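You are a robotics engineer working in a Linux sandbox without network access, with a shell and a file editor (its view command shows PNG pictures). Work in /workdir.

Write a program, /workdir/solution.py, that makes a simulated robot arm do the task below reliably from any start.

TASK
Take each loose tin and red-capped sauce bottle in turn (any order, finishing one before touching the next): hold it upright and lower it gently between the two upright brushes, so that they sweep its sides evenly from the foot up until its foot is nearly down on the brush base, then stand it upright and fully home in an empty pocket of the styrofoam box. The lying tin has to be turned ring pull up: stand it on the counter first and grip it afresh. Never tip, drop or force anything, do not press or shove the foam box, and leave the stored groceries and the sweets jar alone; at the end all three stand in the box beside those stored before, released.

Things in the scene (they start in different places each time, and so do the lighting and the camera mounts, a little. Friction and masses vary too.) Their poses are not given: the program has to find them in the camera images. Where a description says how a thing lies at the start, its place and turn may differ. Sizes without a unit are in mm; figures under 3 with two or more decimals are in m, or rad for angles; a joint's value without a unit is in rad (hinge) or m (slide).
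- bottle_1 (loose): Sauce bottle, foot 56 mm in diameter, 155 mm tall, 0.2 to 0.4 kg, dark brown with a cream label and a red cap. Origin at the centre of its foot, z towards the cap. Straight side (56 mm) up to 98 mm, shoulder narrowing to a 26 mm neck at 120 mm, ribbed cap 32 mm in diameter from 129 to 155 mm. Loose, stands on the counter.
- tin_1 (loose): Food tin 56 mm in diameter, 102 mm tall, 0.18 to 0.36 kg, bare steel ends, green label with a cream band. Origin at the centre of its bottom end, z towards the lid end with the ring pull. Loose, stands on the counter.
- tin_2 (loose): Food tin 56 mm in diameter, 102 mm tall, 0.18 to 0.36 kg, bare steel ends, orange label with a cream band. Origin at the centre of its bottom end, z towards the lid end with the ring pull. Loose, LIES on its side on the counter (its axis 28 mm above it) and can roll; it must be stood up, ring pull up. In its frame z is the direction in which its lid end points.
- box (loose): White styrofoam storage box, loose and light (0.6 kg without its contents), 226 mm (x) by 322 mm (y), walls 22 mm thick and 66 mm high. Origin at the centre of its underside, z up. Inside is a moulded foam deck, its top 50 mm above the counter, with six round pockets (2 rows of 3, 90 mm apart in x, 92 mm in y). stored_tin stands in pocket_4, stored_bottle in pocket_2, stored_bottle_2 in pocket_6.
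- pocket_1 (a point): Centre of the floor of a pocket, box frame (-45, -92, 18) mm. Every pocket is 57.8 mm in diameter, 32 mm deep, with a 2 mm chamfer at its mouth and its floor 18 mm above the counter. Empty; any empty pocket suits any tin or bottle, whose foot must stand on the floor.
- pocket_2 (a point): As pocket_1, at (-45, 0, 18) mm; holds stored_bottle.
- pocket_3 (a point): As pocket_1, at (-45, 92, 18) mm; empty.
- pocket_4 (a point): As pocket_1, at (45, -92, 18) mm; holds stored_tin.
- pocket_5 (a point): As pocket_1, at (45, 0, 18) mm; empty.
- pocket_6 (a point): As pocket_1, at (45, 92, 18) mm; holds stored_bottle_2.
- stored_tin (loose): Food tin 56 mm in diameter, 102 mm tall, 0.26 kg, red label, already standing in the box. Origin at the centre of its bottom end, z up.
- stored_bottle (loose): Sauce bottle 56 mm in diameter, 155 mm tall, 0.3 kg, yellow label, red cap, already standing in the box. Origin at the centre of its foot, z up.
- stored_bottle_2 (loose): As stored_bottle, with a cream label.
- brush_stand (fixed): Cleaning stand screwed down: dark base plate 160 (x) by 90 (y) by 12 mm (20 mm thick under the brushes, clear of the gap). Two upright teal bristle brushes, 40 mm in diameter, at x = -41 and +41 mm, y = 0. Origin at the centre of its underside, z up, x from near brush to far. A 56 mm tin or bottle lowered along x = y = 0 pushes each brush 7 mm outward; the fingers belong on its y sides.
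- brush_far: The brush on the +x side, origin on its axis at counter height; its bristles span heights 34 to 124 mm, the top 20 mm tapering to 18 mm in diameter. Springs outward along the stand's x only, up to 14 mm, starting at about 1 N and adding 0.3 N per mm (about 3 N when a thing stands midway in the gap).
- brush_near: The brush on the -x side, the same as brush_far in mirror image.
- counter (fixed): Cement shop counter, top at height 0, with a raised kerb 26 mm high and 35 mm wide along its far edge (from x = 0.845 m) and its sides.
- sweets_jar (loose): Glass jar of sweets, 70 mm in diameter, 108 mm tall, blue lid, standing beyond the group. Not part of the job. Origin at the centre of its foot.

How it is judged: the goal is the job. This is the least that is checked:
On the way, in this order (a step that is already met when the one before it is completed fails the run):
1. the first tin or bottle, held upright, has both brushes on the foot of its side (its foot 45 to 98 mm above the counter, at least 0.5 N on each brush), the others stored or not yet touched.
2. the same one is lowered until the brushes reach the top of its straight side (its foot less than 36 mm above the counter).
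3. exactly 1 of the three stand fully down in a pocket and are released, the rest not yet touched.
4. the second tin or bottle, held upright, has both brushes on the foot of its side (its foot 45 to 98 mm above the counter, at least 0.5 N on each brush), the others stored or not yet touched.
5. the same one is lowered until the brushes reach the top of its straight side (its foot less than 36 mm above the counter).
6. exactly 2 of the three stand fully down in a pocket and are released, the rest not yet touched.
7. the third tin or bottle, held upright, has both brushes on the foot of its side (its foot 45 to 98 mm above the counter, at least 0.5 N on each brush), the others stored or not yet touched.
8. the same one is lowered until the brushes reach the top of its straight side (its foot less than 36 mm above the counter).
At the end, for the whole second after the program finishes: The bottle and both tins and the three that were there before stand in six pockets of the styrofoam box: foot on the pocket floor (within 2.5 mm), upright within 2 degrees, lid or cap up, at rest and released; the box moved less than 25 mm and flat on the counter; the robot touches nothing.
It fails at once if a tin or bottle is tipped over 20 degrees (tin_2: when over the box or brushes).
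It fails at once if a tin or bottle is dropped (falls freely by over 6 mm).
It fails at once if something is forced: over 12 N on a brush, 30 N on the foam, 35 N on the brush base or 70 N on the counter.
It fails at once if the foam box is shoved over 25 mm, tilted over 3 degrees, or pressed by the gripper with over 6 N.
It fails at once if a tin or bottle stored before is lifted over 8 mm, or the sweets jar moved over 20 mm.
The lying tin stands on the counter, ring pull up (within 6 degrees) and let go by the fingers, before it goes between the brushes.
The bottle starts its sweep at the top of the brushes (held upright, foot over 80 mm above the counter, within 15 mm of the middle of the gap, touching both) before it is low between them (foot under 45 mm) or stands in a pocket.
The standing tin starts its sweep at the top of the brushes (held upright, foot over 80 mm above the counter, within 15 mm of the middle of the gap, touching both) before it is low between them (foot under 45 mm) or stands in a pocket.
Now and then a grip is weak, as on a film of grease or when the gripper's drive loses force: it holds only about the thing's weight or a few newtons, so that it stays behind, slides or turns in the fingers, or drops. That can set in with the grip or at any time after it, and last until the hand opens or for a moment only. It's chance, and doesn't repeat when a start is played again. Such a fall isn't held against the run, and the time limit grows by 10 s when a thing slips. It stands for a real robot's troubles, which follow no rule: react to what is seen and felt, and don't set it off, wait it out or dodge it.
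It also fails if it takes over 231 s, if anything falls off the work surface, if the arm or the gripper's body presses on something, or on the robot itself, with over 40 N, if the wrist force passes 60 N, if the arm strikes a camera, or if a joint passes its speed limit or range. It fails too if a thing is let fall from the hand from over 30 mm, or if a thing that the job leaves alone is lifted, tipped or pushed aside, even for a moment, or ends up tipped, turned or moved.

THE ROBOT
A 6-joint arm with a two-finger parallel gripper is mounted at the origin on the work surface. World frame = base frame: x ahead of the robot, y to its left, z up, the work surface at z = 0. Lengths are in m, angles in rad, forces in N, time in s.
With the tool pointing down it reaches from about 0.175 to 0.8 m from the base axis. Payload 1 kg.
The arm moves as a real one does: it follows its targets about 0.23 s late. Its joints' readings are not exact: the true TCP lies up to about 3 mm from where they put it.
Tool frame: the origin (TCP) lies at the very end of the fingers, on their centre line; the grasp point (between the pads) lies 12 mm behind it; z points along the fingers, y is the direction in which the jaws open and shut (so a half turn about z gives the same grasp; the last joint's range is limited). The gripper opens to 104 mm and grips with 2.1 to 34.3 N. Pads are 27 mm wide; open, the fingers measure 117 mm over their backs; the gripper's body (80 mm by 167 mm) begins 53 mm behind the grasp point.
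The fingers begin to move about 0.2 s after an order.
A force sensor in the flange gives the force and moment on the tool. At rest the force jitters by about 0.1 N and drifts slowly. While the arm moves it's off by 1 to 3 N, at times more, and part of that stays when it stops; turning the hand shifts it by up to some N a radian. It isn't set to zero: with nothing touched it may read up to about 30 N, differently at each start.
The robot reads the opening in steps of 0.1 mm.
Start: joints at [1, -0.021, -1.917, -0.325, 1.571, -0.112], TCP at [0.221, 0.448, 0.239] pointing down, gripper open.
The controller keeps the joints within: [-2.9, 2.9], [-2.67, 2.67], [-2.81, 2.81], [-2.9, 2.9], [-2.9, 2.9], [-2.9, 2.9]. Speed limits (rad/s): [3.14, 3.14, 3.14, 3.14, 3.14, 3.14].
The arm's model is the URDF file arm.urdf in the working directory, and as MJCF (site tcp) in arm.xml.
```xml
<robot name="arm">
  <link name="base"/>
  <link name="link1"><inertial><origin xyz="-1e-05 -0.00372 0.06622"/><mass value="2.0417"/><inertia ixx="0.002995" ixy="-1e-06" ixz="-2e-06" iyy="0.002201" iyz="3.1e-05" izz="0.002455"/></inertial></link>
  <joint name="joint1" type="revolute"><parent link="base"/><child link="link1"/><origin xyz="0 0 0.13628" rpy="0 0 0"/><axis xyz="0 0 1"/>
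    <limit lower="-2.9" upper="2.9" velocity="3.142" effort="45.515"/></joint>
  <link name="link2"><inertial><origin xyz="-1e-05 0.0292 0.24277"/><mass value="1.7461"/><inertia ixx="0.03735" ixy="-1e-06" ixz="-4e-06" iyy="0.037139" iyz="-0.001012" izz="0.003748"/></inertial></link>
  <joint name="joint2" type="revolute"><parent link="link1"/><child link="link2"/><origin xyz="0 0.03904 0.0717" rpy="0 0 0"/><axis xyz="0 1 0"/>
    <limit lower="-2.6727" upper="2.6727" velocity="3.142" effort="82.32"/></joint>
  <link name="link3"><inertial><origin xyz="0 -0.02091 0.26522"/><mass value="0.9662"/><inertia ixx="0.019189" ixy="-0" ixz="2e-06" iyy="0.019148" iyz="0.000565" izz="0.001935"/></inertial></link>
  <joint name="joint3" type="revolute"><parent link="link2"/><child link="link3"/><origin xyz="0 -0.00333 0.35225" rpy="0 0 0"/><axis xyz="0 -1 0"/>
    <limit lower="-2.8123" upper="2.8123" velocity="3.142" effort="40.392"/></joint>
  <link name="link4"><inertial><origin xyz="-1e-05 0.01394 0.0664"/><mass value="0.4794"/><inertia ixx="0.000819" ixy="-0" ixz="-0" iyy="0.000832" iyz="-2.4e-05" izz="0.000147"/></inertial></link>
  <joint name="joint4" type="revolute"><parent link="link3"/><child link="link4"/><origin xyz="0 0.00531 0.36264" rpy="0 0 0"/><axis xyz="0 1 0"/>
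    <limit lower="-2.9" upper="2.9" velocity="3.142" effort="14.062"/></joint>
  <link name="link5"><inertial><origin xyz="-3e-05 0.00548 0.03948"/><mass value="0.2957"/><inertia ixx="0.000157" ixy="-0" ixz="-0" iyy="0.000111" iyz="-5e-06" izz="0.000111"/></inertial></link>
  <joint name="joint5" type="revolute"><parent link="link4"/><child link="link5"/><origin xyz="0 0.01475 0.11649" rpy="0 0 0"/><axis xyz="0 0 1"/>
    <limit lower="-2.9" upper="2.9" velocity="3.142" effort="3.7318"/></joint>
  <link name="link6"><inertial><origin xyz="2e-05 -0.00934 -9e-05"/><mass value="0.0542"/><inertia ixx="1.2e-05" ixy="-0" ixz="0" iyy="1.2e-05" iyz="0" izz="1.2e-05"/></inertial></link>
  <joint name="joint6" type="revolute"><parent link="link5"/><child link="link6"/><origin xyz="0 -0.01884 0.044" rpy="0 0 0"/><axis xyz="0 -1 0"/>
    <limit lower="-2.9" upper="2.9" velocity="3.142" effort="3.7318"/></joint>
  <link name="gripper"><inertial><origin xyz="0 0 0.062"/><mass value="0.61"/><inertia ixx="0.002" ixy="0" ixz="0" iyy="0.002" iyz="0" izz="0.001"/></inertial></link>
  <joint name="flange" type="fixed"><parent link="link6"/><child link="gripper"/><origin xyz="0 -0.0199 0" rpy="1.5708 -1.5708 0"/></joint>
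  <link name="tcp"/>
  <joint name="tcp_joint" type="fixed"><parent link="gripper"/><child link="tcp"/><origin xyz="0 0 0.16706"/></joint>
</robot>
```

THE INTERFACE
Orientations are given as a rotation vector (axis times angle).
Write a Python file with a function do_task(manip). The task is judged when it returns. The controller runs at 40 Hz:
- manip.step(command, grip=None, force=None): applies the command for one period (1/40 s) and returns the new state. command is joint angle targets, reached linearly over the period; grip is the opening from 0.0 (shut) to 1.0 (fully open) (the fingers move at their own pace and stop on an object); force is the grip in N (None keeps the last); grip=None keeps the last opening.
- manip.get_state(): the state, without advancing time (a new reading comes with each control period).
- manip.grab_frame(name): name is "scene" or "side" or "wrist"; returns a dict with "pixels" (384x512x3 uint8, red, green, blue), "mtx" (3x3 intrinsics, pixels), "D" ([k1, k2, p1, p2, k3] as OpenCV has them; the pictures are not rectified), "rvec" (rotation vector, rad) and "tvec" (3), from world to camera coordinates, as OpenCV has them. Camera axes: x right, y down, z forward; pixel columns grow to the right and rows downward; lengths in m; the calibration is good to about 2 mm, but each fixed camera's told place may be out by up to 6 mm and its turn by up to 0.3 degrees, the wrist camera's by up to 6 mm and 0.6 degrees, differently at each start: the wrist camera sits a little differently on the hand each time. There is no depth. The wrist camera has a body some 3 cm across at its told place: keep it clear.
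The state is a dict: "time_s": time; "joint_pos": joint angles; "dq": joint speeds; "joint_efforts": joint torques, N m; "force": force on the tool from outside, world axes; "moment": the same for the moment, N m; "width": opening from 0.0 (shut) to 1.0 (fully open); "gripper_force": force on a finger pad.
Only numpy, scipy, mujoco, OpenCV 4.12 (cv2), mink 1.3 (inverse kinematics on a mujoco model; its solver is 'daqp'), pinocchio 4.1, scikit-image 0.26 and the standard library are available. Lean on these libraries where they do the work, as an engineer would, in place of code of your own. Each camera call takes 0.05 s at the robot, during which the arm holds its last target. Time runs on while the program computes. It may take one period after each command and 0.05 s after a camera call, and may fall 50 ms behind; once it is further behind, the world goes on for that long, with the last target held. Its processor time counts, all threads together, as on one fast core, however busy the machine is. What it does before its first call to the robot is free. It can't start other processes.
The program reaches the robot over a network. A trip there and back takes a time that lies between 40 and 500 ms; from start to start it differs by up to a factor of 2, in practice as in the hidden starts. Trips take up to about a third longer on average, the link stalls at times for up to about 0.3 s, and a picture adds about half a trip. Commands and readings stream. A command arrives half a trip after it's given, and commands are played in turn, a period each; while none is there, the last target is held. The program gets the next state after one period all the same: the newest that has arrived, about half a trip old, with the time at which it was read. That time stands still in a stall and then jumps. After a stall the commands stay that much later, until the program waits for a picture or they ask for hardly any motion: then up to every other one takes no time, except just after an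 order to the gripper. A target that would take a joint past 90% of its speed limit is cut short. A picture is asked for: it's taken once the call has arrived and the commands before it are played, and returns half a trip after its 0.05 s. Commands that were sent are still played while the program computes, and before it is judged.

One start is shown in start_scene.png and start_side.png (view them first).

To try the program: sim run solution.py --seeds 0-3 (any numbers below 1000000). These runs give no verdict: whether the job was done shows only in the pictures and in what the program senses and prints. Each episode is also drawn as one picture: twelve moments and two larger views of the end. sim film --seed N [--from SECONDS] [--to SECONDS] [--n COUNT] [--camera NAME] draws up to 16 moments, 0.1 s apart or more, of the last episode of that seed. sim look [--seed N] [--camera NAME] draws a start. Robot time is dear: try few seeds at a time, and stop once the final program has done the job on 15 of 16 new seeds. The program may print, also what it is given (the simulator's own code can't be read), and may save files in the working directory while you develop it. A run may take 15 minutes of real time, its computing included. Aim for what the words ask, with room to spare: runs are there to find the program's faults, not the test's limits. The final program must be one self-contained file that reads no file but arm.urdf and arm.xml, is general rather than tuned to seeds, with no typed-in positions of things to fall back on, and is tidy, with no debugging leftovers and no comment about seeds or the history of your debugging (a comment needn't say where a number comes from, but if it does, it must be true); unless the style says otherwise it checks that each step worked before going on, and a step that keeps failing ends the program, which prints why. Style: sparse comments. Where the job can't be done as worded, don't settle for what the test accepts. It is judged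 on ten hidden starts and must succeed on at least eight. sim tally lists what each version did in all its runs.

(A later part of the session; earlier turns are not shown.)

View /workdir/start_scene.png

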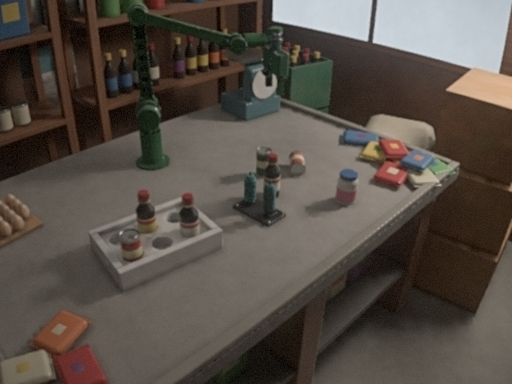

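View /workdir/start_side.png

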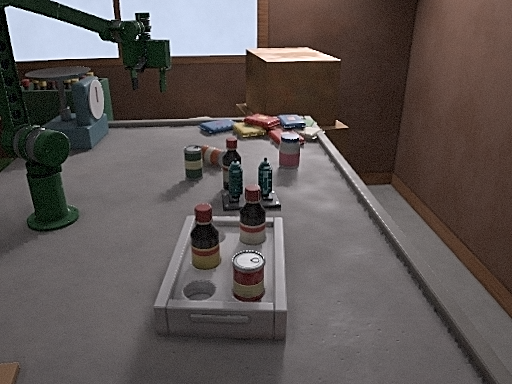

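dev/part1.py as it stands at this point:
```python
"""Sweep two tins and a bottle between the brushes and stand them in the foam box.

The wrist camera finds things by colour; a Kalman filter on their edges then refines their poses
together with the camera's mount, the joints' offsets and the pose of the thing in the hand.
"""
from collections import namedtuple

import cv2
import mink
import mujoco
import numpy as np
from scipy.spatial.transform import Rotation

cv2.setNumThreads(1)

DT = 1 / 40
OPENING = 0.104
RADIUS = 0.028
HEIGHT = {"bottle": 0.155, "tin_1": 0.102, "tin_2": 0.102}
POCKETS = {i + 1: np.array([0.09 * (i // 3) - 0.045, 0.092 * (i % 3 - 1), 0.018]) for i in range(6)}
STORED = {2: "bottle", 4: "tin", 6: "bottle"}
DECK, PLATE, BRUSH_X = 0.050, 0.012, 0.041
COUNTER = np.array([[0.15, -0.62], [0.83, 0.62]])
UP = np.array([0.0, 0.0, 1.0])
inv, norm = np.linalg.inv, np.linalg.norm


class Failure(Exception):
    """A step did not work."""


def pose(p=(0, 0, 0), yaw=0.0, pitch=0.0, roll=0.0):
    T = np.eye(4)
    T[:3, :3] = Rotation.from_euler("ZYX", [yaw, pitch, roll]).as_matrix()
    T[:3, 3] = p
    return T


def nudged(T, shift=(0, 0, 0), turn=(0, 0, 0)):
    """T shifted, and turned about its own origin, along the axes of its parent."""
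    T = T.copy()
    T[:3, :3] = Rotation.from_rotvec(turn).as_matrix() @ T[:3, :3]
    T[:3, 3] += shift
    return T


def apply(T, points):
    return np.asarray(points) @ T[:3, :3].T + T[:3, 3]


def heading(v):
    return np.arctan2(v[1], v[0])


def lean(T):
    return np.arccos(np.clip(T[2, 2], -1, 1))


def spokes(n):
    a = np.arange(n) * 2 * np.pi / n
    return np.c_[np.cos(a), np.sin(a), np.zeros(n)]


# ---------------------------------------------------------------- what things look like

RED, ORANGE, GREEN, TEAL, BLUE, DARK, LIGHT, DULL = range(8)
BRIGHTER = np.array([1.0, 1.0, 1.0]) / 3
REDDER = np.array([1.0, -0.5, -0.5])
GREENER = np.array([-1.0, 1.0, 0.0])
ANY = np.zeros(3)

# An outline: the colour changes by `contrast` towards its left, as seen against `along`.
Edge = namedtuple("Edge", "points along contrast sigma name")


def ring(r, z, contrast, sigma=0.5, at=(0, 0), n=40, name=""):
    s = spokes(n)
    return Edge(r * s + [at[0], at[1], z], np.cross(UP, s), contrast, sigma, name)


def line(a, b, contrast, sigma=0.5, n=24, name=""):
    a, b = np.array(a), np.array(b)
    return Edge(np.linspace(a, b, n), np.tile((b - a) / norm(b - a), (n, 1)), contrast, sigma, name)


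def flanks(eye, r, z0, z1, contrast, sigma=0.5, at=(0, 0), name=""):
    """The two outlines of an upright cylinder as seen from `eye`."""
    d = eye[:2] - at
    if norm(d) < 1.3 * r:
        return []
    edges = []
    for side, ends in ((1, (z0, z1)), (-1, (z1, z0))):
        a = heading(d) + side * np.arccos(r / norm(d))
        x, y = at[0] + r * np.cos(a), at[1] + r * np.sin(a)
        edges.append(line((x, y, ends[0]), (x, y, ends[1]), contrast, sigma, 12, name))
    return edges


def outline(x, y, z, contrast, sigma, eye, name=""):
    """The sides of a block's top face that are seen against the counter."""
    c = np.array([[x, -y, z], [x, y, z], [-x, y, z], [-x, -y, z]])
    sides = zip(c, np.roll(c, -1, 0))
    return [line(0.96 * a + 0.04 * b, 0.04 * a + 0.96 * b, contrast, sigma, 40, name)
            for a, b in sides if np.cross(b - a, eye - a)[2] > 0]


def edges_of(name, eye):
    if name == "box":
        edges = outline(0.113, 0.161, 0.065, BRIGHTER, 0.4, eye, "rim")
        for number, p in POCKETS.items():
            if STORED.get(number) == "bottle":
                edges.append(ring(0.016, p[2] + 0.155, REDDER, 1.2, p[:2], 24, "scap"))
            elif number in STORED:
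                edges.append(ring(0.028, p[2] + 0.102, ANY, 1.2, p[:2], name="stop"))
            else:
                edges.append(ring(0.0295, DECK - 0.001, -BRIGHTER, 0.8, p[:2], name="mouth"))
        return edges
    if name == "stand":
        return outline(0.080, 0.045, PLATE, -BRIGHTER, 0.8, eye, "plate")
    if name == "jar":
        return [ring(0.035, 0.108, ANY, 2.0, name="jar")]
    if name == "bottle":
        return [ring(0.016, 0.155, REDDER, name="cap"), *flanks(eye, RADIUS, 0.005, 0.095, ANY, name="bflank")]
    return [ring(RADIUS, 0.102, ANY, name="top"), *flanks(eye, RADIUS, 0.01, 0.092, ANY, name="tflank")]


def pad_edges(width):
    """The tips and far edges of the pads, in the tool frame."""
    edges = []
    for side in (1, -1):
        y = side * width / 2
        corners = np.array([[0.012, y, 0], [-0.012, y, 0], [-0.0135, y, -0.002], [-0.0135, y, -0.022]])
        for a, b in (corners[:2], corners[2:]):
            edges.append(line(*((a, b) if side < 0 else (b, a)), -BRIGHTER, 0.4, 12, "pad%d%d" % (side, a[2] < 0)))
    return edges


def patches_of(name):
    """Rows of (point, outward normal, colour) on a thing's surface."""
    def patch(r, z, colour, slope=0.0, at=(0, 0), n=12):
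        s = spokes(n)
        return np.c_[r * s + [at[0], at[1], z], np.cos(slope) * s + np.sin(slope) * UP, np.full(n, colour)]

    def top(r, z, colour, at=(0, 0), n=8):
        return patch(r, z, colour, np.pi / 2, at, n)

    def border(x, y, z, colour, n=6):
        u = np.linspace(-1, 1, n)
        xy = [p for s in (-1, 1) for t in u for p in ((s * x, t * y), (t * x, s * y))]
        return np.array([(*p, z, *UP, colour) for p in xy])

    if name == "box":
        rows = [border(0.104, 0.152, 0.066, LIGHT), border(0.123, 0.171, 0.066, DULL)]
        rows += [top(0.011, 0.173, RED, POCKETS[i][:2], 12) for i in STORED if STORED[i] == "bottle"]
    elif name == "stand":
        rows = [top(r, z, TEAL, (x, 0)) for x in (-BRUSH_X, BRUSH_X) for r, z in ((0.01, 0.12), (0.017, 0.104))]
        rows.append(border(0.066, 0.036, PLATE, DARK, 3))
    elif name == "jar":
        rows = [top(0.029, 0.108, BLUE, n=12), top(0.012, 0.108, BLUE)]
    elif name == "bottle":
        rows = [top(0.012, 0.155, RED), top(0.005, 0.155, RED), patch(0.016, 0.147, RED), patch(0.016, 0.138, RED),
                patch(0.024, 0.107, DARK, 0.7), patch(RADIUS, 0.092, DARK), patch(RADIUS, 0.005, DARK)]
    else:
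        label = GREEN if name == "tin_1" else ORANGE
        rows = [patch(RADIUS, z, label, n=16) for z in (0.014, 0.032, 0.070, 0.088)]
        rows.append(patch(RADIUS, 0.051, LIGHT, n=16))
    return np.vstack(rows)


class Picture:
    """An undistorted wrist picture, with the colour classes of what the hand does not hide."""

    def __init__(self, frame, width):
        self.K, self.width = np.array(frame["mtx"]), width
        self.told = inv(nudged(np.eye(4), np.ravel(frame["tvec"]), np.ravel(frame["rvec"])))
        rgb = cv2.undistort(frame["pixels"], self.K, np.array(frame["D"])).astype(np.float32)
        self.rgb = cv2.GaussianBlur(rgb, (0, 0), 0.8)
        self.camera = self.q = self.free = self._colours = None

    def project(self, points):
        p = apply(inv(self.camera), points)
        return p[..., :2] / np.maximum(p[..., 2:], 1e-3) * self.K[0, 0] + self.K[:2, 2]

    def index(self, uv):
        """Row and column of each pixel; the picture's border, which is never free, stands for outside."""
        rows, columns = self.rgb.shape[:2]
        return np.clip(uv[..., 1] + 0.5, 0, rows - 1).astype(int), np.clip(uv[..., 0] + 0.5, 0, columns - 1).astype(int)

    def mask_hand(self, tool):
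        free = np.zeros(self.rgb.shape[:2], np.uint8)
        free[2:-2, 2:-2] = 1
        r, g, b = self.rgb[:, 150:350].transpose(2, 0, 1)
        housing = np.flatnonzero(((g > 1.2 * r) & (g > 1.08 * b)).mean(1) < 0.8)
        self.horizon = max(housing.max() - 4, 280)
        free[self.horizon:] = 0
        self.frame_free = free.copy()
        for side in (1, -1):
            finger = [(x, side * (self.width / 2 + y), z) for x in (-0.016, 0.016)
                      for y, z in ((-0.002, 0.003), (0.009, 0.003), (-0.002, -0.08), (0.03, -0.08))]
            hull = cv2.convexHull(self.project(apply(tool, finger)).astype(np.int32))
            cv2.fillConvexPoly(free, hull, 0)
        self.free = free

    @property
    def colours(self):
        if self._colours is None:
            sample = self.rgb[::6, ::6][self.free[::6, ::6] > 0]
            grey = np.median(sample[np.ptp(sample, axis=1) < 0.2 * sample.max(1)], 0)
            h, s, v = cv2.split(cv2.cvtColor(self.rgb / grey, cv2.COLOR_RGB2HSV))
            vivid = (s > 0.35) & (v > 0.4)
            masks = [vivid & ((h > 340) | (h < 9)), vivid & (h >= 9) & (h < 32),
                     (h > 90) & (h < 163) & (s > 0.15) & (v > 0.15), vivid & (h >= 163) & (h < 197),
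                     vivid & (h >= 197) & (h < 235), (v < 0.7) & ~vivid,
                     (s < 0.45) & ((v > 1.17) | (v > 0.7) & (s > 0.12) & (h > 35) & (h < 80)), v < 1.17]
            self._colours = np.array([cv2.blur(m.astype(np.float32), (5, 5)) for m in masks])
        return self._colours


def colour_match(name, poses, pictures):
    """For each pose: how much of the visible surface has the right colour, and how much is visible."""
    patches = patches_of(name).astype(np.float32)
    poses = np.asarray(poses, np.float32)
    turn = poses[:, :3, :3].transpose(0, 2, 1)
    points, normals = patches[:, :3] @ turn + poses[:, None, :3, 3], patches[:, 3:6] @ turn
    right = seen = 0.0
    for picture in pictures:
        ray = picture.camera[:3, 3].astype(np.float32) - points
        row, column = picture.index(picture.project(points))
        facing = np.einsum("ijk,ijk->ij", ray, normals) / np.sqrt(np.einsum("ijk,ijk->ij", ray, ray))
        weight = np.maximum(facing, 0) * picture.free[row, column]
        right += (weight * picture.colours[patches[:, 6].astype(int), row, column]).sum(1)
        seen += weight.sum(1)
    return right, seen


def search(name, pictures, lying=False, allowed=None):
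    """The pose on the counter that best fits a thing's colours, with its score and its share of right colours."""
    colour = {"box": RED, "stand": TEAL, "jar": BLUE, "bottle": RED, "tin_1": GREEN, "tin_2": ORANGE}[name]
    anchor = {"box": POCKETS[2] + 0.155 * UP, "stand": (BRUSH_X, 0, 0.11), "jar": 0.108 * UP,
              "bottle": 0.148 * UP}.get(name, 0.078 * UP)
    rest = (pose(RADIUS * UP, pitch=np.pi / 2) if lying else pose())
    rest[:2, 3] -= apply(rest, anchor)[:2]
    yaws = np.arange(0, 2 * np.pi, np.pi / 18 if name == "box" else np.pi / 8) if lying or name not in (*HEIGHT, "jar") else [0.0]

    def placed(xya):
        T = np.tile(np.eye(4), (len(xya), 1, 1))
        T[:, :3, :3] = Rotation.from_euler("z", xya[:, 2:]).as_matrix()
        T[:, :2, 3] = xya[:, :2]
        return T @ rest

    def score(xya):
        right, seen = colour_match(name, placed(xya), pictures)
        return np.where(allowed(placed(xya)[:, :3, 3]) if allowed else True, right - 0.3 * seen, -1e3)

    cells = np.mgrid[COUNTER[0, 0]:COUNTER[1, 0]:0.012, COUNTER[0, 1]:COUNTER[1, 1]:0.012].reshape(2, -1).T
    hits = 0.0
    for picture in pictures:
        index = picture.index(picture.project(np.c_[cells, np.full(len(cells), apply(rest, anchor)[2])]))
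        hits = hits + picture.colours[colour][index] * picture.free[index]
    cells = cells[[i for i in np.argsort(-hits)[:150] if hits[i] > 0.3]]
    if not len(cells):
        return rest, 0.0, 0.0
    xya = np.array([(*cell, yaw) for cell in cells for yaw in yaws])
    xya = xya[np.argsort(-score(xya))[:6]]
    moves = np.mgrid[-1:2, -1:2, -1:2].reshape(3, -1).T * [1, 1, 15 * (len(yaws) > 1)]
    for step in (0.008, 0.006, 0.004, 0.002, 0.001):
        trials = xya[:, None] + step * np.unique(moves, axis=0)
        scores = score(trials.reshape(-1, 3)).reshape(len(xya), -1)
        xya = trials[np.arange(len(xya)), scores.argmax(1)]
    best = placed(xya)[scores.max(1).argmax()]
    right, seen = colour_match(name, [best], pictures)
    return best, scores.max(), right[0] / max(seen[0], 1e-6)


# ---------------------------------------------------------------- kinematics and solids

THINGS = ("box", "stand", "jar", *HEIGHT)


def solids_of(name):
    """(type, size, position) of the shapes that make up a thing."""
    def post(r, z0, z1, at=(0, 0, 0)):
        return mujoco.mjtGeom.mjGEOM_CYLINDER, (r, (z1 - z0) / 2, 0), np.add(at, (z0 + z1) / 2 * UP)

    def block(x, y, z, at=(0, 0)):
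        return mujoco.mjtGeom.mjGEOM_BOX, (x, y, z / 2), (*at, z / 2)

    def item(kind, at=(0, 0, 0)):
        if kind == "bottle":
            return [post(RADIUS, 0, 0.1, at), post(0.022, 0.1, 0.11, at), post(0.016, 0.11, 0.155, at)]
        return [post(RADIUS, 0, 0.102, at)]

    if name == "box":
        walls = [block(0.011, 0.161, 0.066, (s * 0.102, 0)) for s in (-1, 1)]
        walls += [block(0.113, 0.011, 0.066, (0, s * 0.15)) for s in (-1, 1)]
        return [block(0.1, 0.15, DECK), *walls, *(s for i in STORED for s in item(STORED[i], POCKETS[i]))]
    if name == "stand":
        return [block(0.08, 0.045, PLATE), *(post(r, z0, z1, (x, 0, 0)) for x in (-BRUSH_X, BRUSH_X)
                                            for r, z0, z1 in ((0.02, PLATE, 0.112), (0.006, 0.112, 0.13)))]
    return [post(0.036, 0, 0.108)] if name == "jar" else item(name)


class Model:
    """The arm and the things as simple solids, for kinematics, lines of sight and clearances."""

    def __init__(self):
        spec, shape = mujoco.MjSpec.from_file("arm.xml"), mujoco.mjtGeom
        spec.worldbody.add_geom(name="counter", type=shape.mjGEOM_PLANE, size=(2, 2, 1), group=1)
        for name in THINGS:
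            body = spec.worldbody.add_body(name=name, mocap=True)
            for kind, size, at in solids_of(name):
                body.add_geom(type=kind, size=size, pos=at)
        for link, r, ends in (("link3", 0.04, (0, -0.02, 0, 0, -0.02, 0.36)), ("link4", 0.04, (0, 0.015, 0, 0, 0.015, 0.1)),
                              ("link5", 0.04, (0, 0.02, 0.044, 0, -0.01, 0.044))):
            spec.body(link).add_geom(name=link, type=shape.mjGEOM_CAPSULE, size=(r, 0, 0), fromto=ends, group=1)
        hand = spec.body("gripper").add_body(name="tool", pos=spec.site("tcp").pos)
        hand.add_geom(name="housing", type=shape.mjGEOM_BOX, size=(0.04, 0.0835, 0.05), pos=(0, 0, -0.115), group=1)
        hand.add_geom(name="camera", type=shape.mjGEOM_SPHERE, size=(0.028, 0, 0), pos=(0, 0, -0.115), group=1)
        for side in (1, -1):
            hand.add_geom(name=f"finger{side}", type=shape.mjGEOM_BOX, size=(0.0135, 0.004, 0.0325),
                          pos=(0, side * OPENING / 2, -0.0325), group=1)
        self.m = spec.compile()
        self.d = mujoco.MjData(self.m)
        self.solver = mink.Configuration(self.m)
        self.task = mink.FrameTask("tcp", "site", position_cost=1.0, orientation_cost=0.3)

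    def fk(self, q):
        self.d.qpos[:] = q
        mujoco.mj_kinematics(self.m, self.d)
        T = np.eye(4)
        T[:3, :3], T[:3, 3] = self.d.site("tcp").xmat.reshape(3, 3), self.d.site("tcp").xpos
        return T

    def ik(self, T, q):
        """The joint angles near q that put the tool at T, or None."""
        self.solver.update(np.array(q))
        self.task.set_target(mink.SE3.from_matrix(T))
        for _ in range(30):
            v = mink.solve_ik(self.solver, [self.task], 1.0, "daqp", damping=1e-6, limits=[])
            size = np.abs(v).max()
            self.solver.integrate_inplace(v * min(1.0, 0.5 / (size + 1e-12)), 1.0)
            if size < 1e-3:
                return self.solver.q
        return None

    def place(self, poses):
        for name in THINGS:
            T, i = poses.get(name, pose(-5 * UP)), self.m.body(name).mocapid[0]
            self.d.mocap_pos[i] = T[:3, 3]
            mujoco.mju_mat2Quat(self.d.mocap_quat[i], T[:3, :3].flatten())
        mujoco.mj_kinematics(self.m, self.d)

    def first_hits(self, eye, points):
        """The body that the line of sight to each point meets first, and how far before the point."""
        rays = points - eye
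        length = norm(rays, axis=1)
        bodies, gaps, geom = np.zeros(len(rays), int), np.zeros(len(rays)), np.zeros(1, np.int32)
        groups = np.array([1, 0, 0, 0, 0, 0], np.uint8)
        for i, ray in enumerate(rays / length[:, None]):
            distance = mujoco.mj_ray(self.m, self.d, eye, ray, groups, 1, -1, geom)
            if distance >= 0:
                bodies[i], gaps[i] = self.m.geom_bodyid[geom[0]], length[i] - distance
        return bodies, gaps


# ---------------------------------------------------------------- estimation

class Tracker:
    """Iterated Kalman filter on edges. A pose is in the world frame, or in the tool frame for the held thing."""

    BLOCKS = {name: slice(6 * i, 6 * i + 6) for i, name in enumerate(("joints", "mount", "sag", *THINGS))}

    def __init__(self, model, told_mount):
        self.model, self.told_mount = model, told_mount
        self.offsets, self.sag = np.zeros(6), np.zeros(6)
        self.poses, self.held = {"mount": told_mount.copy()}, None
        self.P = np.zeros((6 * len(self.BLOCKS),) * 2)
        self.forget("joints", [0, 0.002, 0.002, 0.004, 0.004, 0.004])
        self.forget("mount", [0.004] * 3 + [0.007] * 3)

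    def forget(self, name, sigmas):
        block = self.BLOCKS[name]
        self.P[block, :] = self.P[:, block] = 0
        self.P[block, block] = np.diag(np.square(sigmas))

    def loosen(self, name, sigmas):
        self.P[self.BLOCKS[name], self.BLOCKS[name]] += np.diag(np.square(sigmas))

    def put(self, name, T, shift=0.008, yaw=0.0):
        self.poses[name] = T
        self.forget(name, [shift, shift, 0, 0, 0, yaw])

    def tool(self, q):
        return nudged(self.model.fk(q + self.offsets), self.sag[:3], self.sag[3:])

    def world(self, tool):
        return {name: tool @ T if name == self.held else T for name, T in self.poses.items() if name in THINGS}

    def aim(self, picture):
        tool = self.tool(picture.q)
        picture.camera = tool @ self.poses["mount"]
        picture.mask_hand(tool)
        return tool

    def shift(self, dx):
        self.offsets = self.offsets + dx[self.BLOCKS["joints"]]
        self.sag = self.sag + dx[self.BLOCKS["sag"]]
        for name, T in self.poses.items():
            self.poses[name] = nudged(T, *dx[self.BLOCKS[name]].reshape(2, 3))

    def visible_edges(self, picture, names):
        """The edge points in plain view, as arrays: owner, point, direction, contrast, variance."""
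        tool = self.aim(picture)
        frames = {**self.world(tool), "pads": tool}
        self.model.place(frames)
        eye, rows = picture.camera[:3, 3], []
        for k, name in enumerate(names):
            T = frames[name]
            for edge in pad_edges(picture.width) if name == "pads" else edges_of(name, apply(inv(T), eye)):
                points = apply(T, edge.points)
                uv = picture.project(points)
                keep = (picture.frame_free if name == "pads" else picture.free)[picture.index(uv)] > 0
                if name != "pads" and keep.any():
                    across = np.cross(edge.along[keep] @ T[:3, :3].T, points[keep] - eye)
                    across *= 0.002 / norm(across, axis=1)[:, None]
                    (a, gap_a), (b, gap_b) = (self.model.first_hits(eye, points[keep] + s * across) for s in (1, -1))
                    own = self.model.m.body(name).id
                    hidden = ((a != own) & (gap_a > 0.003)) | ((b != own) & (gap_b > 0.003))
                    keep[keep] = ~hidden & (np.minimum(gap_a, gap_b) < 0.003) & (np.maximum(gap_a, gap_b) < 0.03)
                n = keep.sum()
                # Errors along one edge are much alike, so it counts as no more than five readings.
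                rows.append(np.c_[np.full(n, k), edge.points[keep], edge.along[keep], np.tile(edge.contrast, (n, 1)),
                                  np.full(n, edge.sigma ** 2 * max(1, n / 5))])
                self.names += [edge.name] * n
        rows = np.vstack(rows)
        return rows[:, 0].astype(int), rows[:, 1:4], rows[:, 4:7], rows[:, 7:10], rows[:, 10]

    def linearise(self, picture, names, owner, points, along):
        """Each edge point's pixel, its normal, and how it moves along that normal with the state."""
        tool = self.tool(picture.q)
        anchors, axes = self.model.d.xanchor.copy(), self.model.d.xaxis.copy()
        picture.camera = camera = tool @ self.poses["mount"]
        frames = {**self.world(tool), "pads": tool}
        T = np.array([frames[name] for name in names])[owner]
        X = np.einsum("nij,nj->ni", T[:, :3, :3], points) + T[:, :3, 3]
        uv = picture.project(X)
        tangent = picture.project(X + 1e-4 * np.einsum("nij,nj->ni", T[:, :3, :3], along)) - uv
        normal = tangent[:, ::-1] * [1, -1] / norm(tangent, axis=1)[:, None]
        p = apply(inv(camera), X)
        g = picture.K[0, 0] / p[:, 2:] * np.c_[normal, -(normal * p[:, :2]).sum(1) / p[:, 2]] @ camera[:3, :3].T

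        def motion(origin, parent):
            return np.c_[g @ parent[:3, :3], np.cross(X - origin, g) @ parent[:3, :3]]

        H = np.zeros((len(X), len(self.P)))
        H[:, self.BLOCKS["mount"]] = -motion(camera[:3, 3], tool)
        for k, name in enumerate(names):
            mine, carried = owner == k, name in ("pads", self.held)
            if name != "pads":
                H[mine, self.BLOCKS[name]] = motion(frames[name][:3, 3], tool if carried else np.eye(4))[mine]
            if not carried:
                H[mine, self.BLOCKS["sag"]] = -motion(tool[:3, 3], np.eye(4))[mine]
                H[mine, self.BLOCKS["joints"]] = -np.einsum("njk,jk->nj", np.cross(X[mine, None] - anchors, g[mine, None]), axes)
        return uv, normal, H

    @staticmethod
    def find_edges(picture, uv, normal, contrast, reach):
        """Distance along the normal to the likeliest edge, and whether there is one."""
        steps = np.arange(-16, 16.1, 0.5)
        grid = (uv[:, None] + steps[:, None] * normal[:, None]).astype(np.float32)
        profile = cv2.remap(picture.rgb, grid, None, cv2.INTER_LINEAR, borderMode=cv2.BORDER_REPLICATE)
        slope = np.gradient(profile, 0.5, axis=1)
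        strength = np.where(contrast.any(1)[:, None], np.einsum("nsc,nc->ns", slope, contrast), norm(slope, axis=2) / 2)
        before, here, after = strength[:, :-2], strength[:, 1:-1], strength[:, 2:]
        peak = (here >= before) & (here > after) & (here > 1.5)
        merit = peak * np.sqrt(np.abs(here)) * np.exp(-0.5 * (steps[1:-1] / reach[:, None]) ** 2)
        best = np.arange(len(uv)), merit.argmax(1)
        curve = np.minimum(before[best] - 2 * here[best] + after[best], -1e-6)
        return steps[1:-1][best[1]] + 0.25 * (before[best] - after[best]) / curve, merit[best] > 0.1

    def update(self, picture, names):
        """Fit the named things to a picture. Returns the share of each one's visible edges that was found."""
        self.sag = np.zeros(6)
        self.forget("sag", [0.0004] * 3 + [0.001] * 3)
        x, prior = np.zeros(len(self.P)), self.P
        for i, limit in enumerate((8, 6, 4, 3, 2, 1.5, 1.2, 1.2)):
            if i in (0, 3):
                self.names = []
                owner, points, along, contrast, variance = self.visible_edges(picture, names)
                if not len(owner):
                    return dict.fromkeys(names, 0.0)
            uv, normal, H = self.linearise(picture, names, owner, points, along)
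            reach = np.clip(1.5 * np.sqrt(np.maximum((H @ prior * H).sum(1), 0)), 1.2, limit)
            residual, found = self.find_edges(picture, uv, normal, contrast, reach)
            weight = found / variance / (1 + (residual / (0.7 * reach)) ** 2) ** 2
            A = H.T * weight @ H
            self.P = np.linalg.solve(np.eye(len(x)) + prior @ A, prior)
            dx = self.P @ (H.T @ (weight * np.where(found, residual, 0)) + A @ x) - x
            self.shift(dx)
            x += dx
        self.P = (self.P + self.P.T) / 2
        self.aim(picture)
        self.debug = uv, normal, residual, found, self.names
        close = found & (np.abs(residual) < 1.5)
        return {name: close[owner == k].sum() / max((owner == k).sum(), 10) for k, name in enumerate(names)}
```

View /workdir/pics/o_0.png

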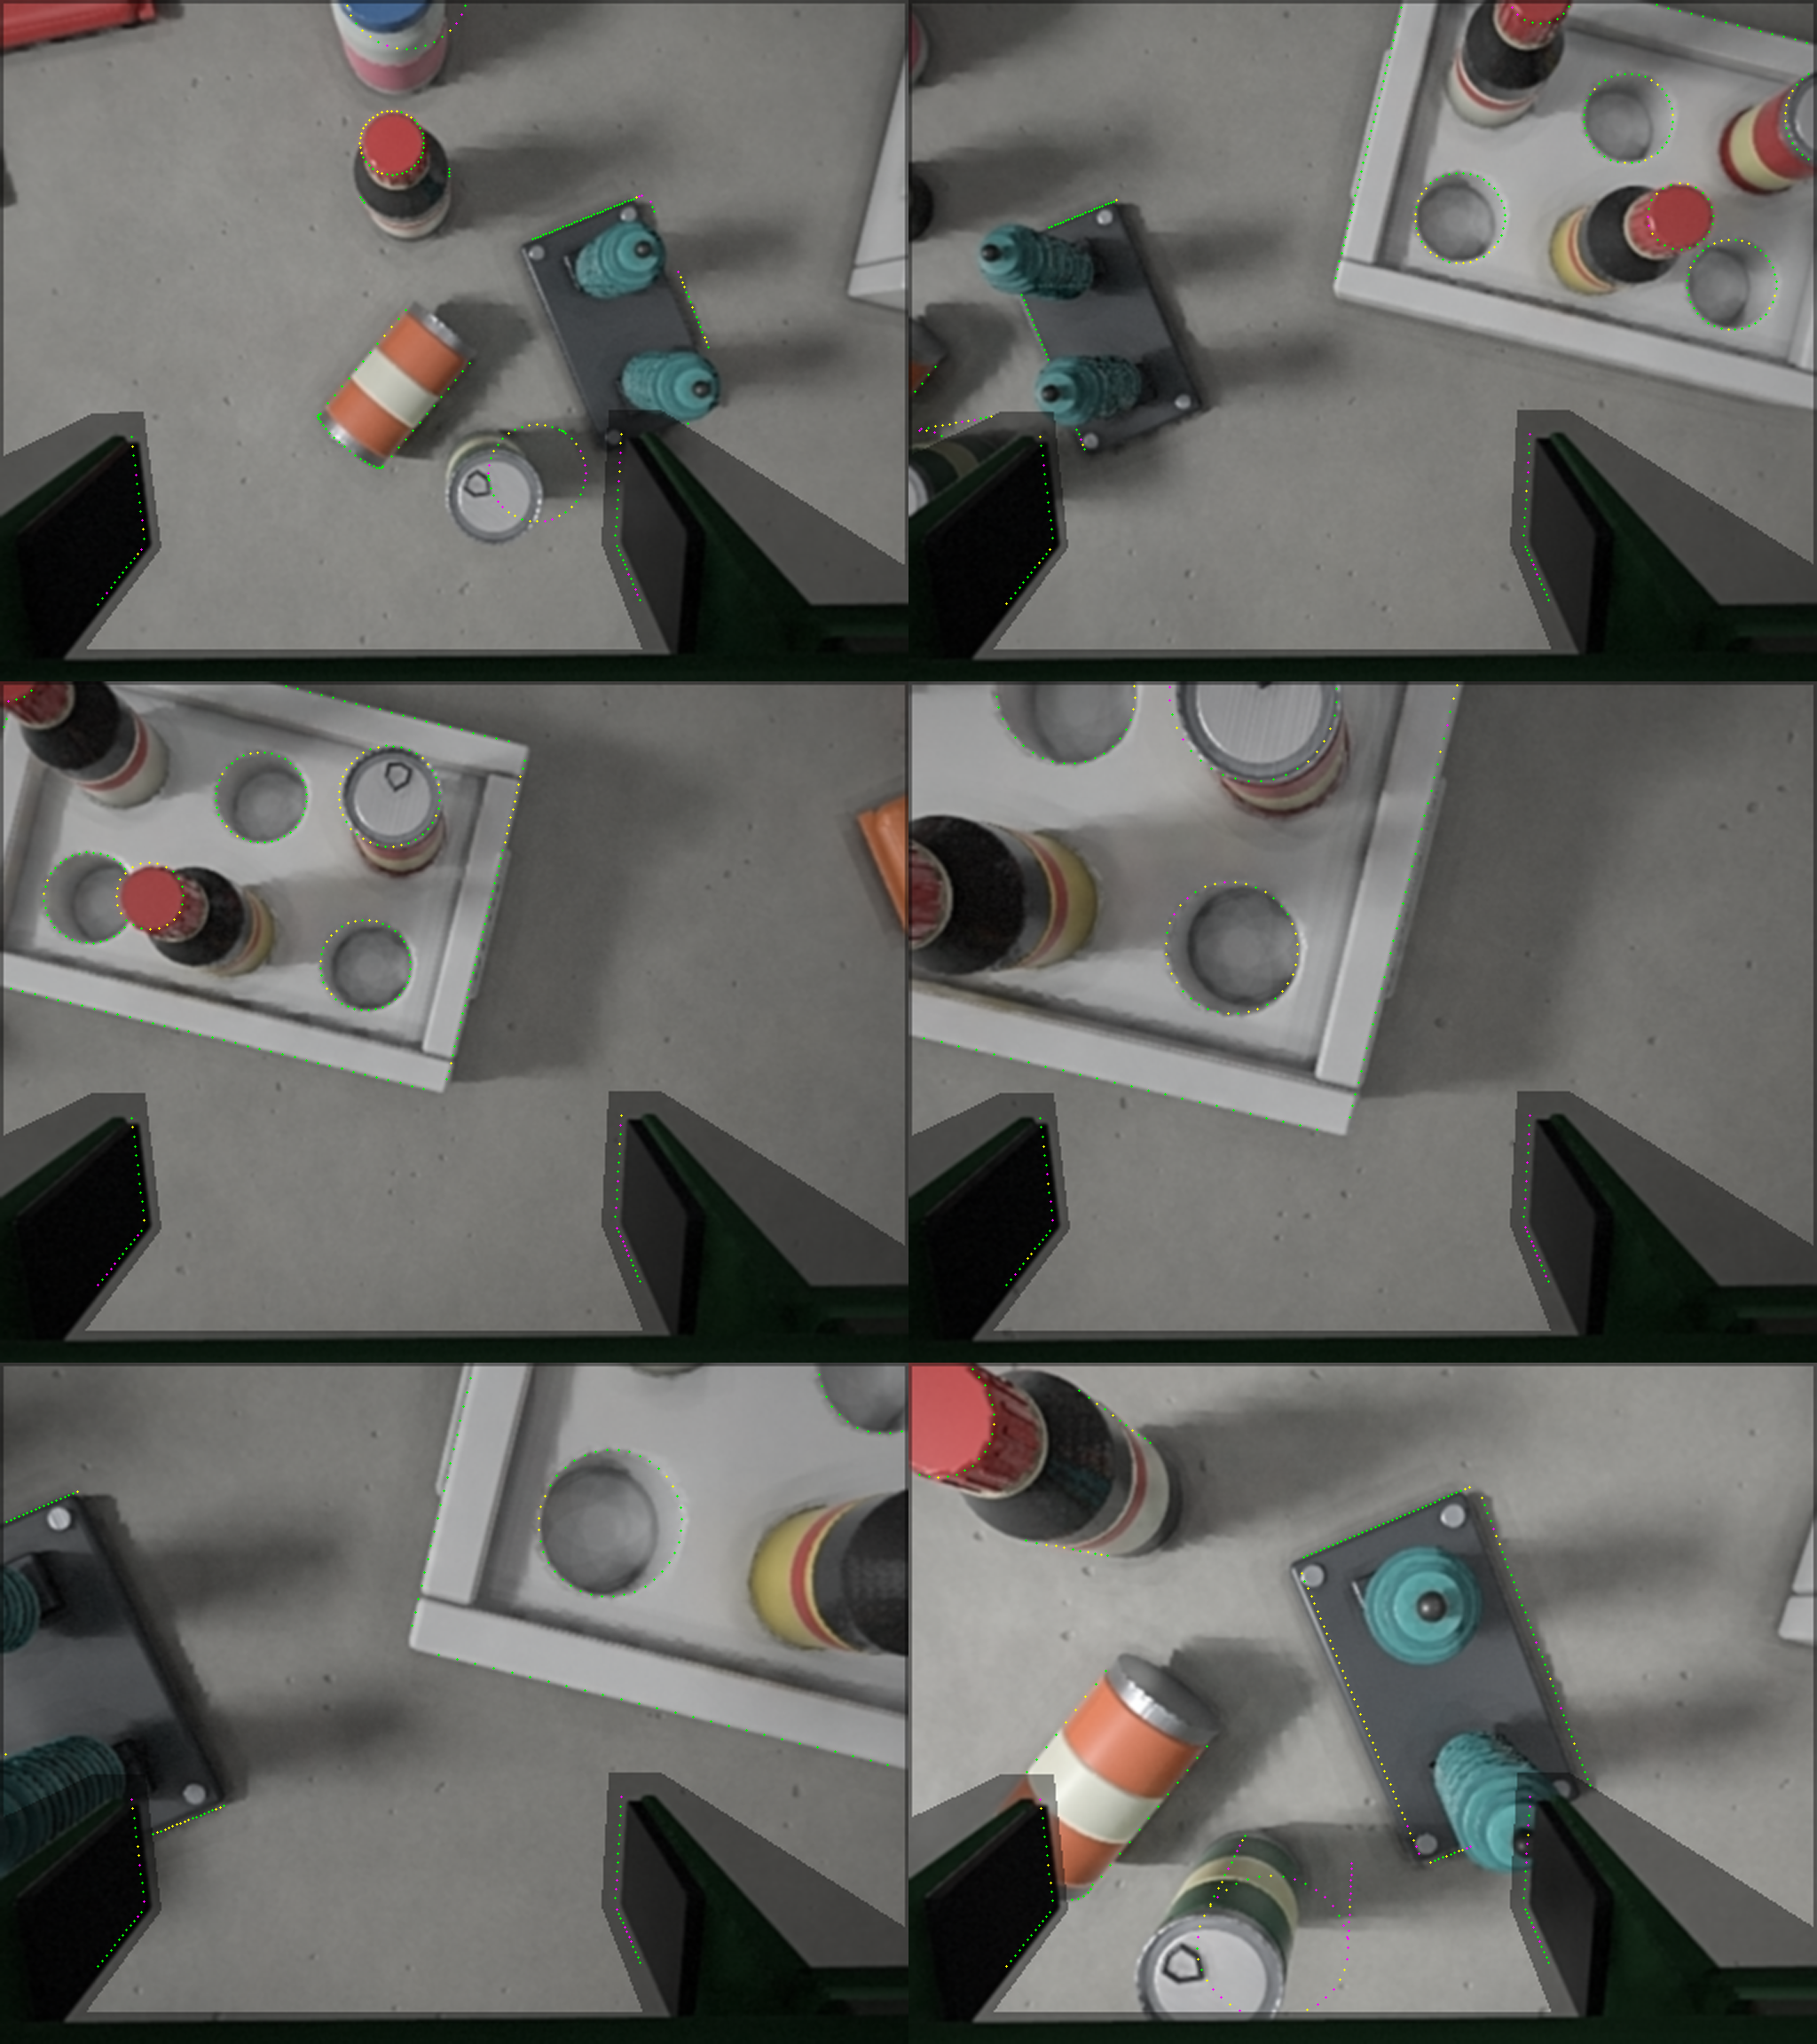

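```bash
cd /workdir; sed -i 's/(a, b) if side < 0 else (b, a)/(a, b) if side > 0 else (b, a)/' dev/part1.py
cat > dev/probe2_tail.py <<'E'
import pickle,os
def do_task(manip):
    model=Model(); s=manip.get_state(); q=np.array(s['joint_pos']); out=[]; pics=[]
    f=manip.grab_frame('wrist'); p=Picture(f,OPENING); tr=Tracker(model,inv(model.fk(q))@p.told); out.append((f,s,q))
    def view(eye,yaw,pitch=0):
        nonlocal q
        T=pose(eye,yaw,-pitch,np.pi)@pose(yaw=np.pi/2)@inv(tr.told_mount)
        q1=model.ik(T,q); n=int(max(30,abs(q1-q).max()*45)); q0=q
        assert abs(q1).max()<2.85,q1
        for i in range(n):
            u=(i+1)/n; q=q0+(q1-q0)*(10*u**3-15*u**4+6*u**5); manip.step(q)
        for i in range(22): s=manip.step(q)
        f=manip.grab_frame('wrist'); s=manip.step(q); out.append((f,s,q))
        p=Picture(f,OPENING); p.q=model.ik(p.told@inv(tr.told_mount),q); tr.aim(p); pics.append(p)
    for y in (.45,.22,0,-.22): view((.46,y,.58),0,.05)
    for name in THINGS:
        al=None if name=='box' else lambda P:(abs(apply(inv(tr.poses['box']),P)[:,:2])>(.113,.161)).any(1)
        T,sc,sh=search(name,pics,name=='tin_2',al); tr.put(name,T); print(name,T[:3,3].round(3),sc,sh)
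    b=tr.poses['box'][:3,3]; st=tr.poses['stand'][:3,3]; t=tr.poses['tin_1'][:3,3]
    view(b+(0,0,.46),0); view(b+(0,0,.44),-1.6); view(b+(0,0,.44),1.6); view(st+(0,0,.40),1.6); view(st+(0,0,.38),0);view(t+(.07,0,.37),0,-.25)
    T=tr.poses['tin_2']; c=apply(T,(0,0,.051)); a=T[:3,2]
    for sg in (1,-1): view(c+sg*.17*a+(0,0,.34),0,0)
    pickle.dump(out,open('data/p2_%d.pkl'%len([f for f in os.listdir('data') if f.startswith('p2_')]),'wb'))
E
cat dev/part1.py dev/probe2_tail.py > dev/probe2.py; sim run dev/probe2.py --seeds 6-10
```

```text
seed 6: stopped at 10.83 s: the program stopped with an error, or used up its computing time (10.83 s, 0.26 s of it while the program computed)
  peaks (forces smoothed over 0.04 s; joint_speed as a share of its limit): {'wrist_N': 1.46, 'joint_speed': 0.52}
  printed:
    Traceback (most recent call last):
      File "/workdir/dev/probe2.py", line 525, in do_task
        view(b+(0,0,.46),0); view(b+(0,0,.44),-1.6); view(b+(0,0,.44),1.6); view(st+(0,0,.40),1.6); view(st+(0,0,.38),0);view(t+(.07,0,.37),0,-.25)
                                                     ~~~~^^^^^^^^^^^^^^^^^
      File "/workdir/dev/probe2.py", line 514, in view
        assert abs(q1).max()<2.85,q1
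               ^^^^^^^^^^^^^^^^^^
    AssertionError: [-0.5375698   0.05573352 -1.67299859 -0.01953674  1.78543902  4.13036353]
    box [ 0.505 -0.145  0.   ] 90.838165 0.9398713
    stand [0.596 0.184 0.   ] 52.799946 0.74240166
    jar [0.641 0.324 0.   ] 22.022696 0.86761993
    bottle [0.325 0.307 0.   ] 15.23336 0.88969487
    tin_1 [0.432 0.081 0.   ] -0.46982813 0.2516632
    tin_2 [0.503 0.49  0.028] 28.890022 0.90015304
seed 7: stopped at 10.78 s: the program stopped with an error, or used up its computing time (10.78 s, 0.28 s of it while the program computed)
  peaks (forces smoothed over 0.04 s; joint_speed as a share of its limit): {'wrist_N': 1.41, 'joint_speed': 0.52}
  printed:
    Traceback (most recent call last):
      File "/workdir/dev/probe2.py", line 525, in do_task
        view(b+(0,0,.46),0); view(b+(0,0,.44),-1.6); view(b+(0,0,.44),1.6); view(st+(0,0,.40),1.6); view(st+(0,0,.38),0);view(t+(.07,0,.37),0,-.25)
                                                     ~~~~^^^^^^^^^^^^^^^^^
      File "/workdir/dev/probe2.py", line 514, in view
        assert abs(q1).max()<2.85,q1
               ^^^^^^^^^^^^^^^^^^
    AssertionError: [-0.49453336  0.01214748 -1.72224847 -0.03458286  1.79115613  4.17395983]
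    box [ 0.501 -0.117  0.   ] 101.69545 0.9631924
    stand [0.455 0.116 0.   ] 36.29089 0.7730877
    jar [0.648 0.292 0.   ] 26.268497 0.85331684
    bottle [0.514 0.249 0.   ] 47.510452 0.918381
    tin_1 [0.647 0.165 0.   ] 8.646378 0.5884577
    tin_2 [0.29  0.387 0.028] 20.757431 0.8580427
seed 8: stopped at 10.74 s: the program stopped with an error, or used up its computing time (10.74 s, 0.27 s of it while the program computed)
  peaks (forces smoothed over 0.04 s; joint_speed as a share of its limit): {'wrist_N': 1.94, 'joint_speed': 0.52}
  printed:
    Traceback (most recent call last):
      File "/workdir/dev/probe2.py", line 525, in do_task
        view(b+(0,0,.46),0); view(b+(0,0,.44),-1.6); view(b+(0,0,.44),1.6); view(st+(0,0,.40),1.6); view(st+(0,0,.38),0);view(t+(.07,0,.37),0,-.25)
                                                     ~~~~^^^^^^^^^^^^^^^^^
      File "/workdir/dev/probe2.py", line 514, in view
        assert abs(q1).max()<2.85,q1
               ^^^^^^^^^^^^^^^^^^
    AssertionError: [-0.37682207  0.22751332 -1.49372884 -0.04850217  1.80462439  4.29402672]
    box [ 0.592 -0.087  0.   ] 105.98494 0.95141983
    stand [0.545 0.182 0.   ] 49.27742 0.7050476
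    jar [0.698 0.338 0.   ] 17.136517 0.8752937
    bottle [0.548 0.287 0.   ] 37.25334 0.89169717
    tin_1 [0.382 0.217 0.   ] -2.369387 0.115121044
    tin_2 [0.342 0.404 0.028] 27.066639 0.869273
seed 9: stopped at 10.61 s: the program stopped with an error, or used up its computing time (10.61 s, 0.26 s of it while the program computed)
  peaks (forces smoothed over 0.04 s; joint_speed as a share of its limit): {'wrist_N': 1.42, 'joint_speed': 0.52}
  printed:
    Traceback (most recent call last):
      File "/workdir/dev/probe2.py", line 525, in do_task
        view(b+(0,0,.46),0); view(b+(0,0,.44),-1.6); view(b+(0,0,.44),1.6); view(st+(0,0,.40),1.6); view(st+(0,0,.38),0);view(t+(.07,0,.37),0,-.25)
                                                     ~~~~^^^^^^^^^^^^^^^^^
      File "/workdir/dev/probe2.py", line 514, in view
        assert abs(q1).max()<2.85,q1
               ^^^^^^^^^^^^^^^^^^
    AssertionError: [-0.60165997  0.23197938 -1.4659107   0.02482201  1.7761545   4.06543903]
    box [ 0.541 -0.212  0.   ] 88.505615 0.9705286
    stand [0.579 0.129 0.   ] 23.791504 0.53351355
    jar [0.666 0.306 0.   ] 16.579102 0.6937252
    bottle [0.527 0.261 0.   ] 39.46883 0.8284488
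    tin_1 [0.43  0.249 0.   ] -0.6917105 0.23826571
    tin_2 [0.383 0.287 0.028] 14.213741 0.8827289
seed 10: stopped at 10.85 s: the program stopped with an error, or used up its computing time (10.85 s, 0.24 s of it while the program computed)
  peaks (forces smoothed over 0.04 s; joint_speed as a share of its limit): {'wrist_N': 1.68, 'joint_speed': 0.52}
  printed:
    Traceback (most recent call last):
      File "/workdir/dev/probe2.py", line 525, in do_task
        view(b+(0,0,.46),0); view(b+(0,0,.44),-1.6); view(b+(0,0,.44),1.6); view(st+(0,0,.40),1.6); view(st+(0,0,.38),0);view(t+(.07,0,.37),0,-.25)
                                                     ~~~~^^^^^^^^^^^^^^^^^
      File "/workdir/dev/probe2.py", line 514, in view
        assert abs(q1).max()<2.85,q1
               ^^^^^^^^^^^^^^^^^^
    AssertionError: [-0.70179328  0.15308461 -1.5510638   0.03832652  1.75990478  3.96465272]
    box [ 0.488 -0.245  0.   ] 73.03119 0.9358551
    stand [0.527 0.059 0.   ] 39.12097 0.6311382
    jar [0.693 0.287 0.   ] 22.345669 0.8464802
    bottle [0.543 0.268 0.   ] 42.569374 0.8866291
    tin_1 [0.663 0.181 0.   ] 7.7767696 0.5621511
    tin_2 [0.42  0.394 0.028] 32.223618 0.90605384
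seed 6 drawn, picture: /workdir/pics/film_12_6.png
seed 7 drawn, picture: /workdir/pics/film_12_7.png
seed 8 drawn, picture: /workdir/pics/film_12_8.png
seed 9 drawn, picture: /workdir/pics/film_12_9.png
seed 10 drawn, picture: /workdir/pics/film_12_10.png
5 run
```

```bash
cd /workdir; python - <<'E'
s=open('dev/probe2_tail.py').read()
s=s.replace("q1=model.ik(T,q); n=","q1=model.ik(T,[heading(eye),0,-1.7,-.1,1.57,heading(eye)-yaw]); n=")
s=s.replace("for y in (.45,.22,0,-.22): view((.46,y,.58),0,.05)","for x,y,pt in ((.28,.38,.35),(.62,.22,-.18),(.30,.05,.38),(.5,-.2,.05)): view((x,y,.55),0,pt)")
s=s.replace("view(b+(0,0,.44),-1.6)","view(b+(0,0,.44),-1.5)")
open('dev/probe2_tail.py','w').write(s)
E
cat dev/part1.py dev/probe2_tail.py > dev/probe2.py; sim run dev/probe2.py --seeds 6;
```

```text
seed 6: ran (26.17 s, 0.26 s of it while the program computed)
  peaks (forces smoothed over 0.04 s; joint_speed as a share of its limit): {'wrist_N': 2.5, 'joint_speed': 0.54}
  printed:
    box [ 0.503 -0.145  0.   ] 74.20764 0.92551
    stand [0.593 0.183 0.   ] 50.987923 0.74776584
    jar [0.637 0.323 0.   ] 25.664715 0.82166606
    bottle [0.325 0.31  0.   ] 15.765647 0.87167066
    tin_1 [0.449 0.115 0.   ] 3.9170246 0.4522101
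    tin_2 [0.568 0.412 0.028] 27.633484 0.8876196
seed 6 drawn, picture: /workdir/pics/film_13_6.png
1 run
```

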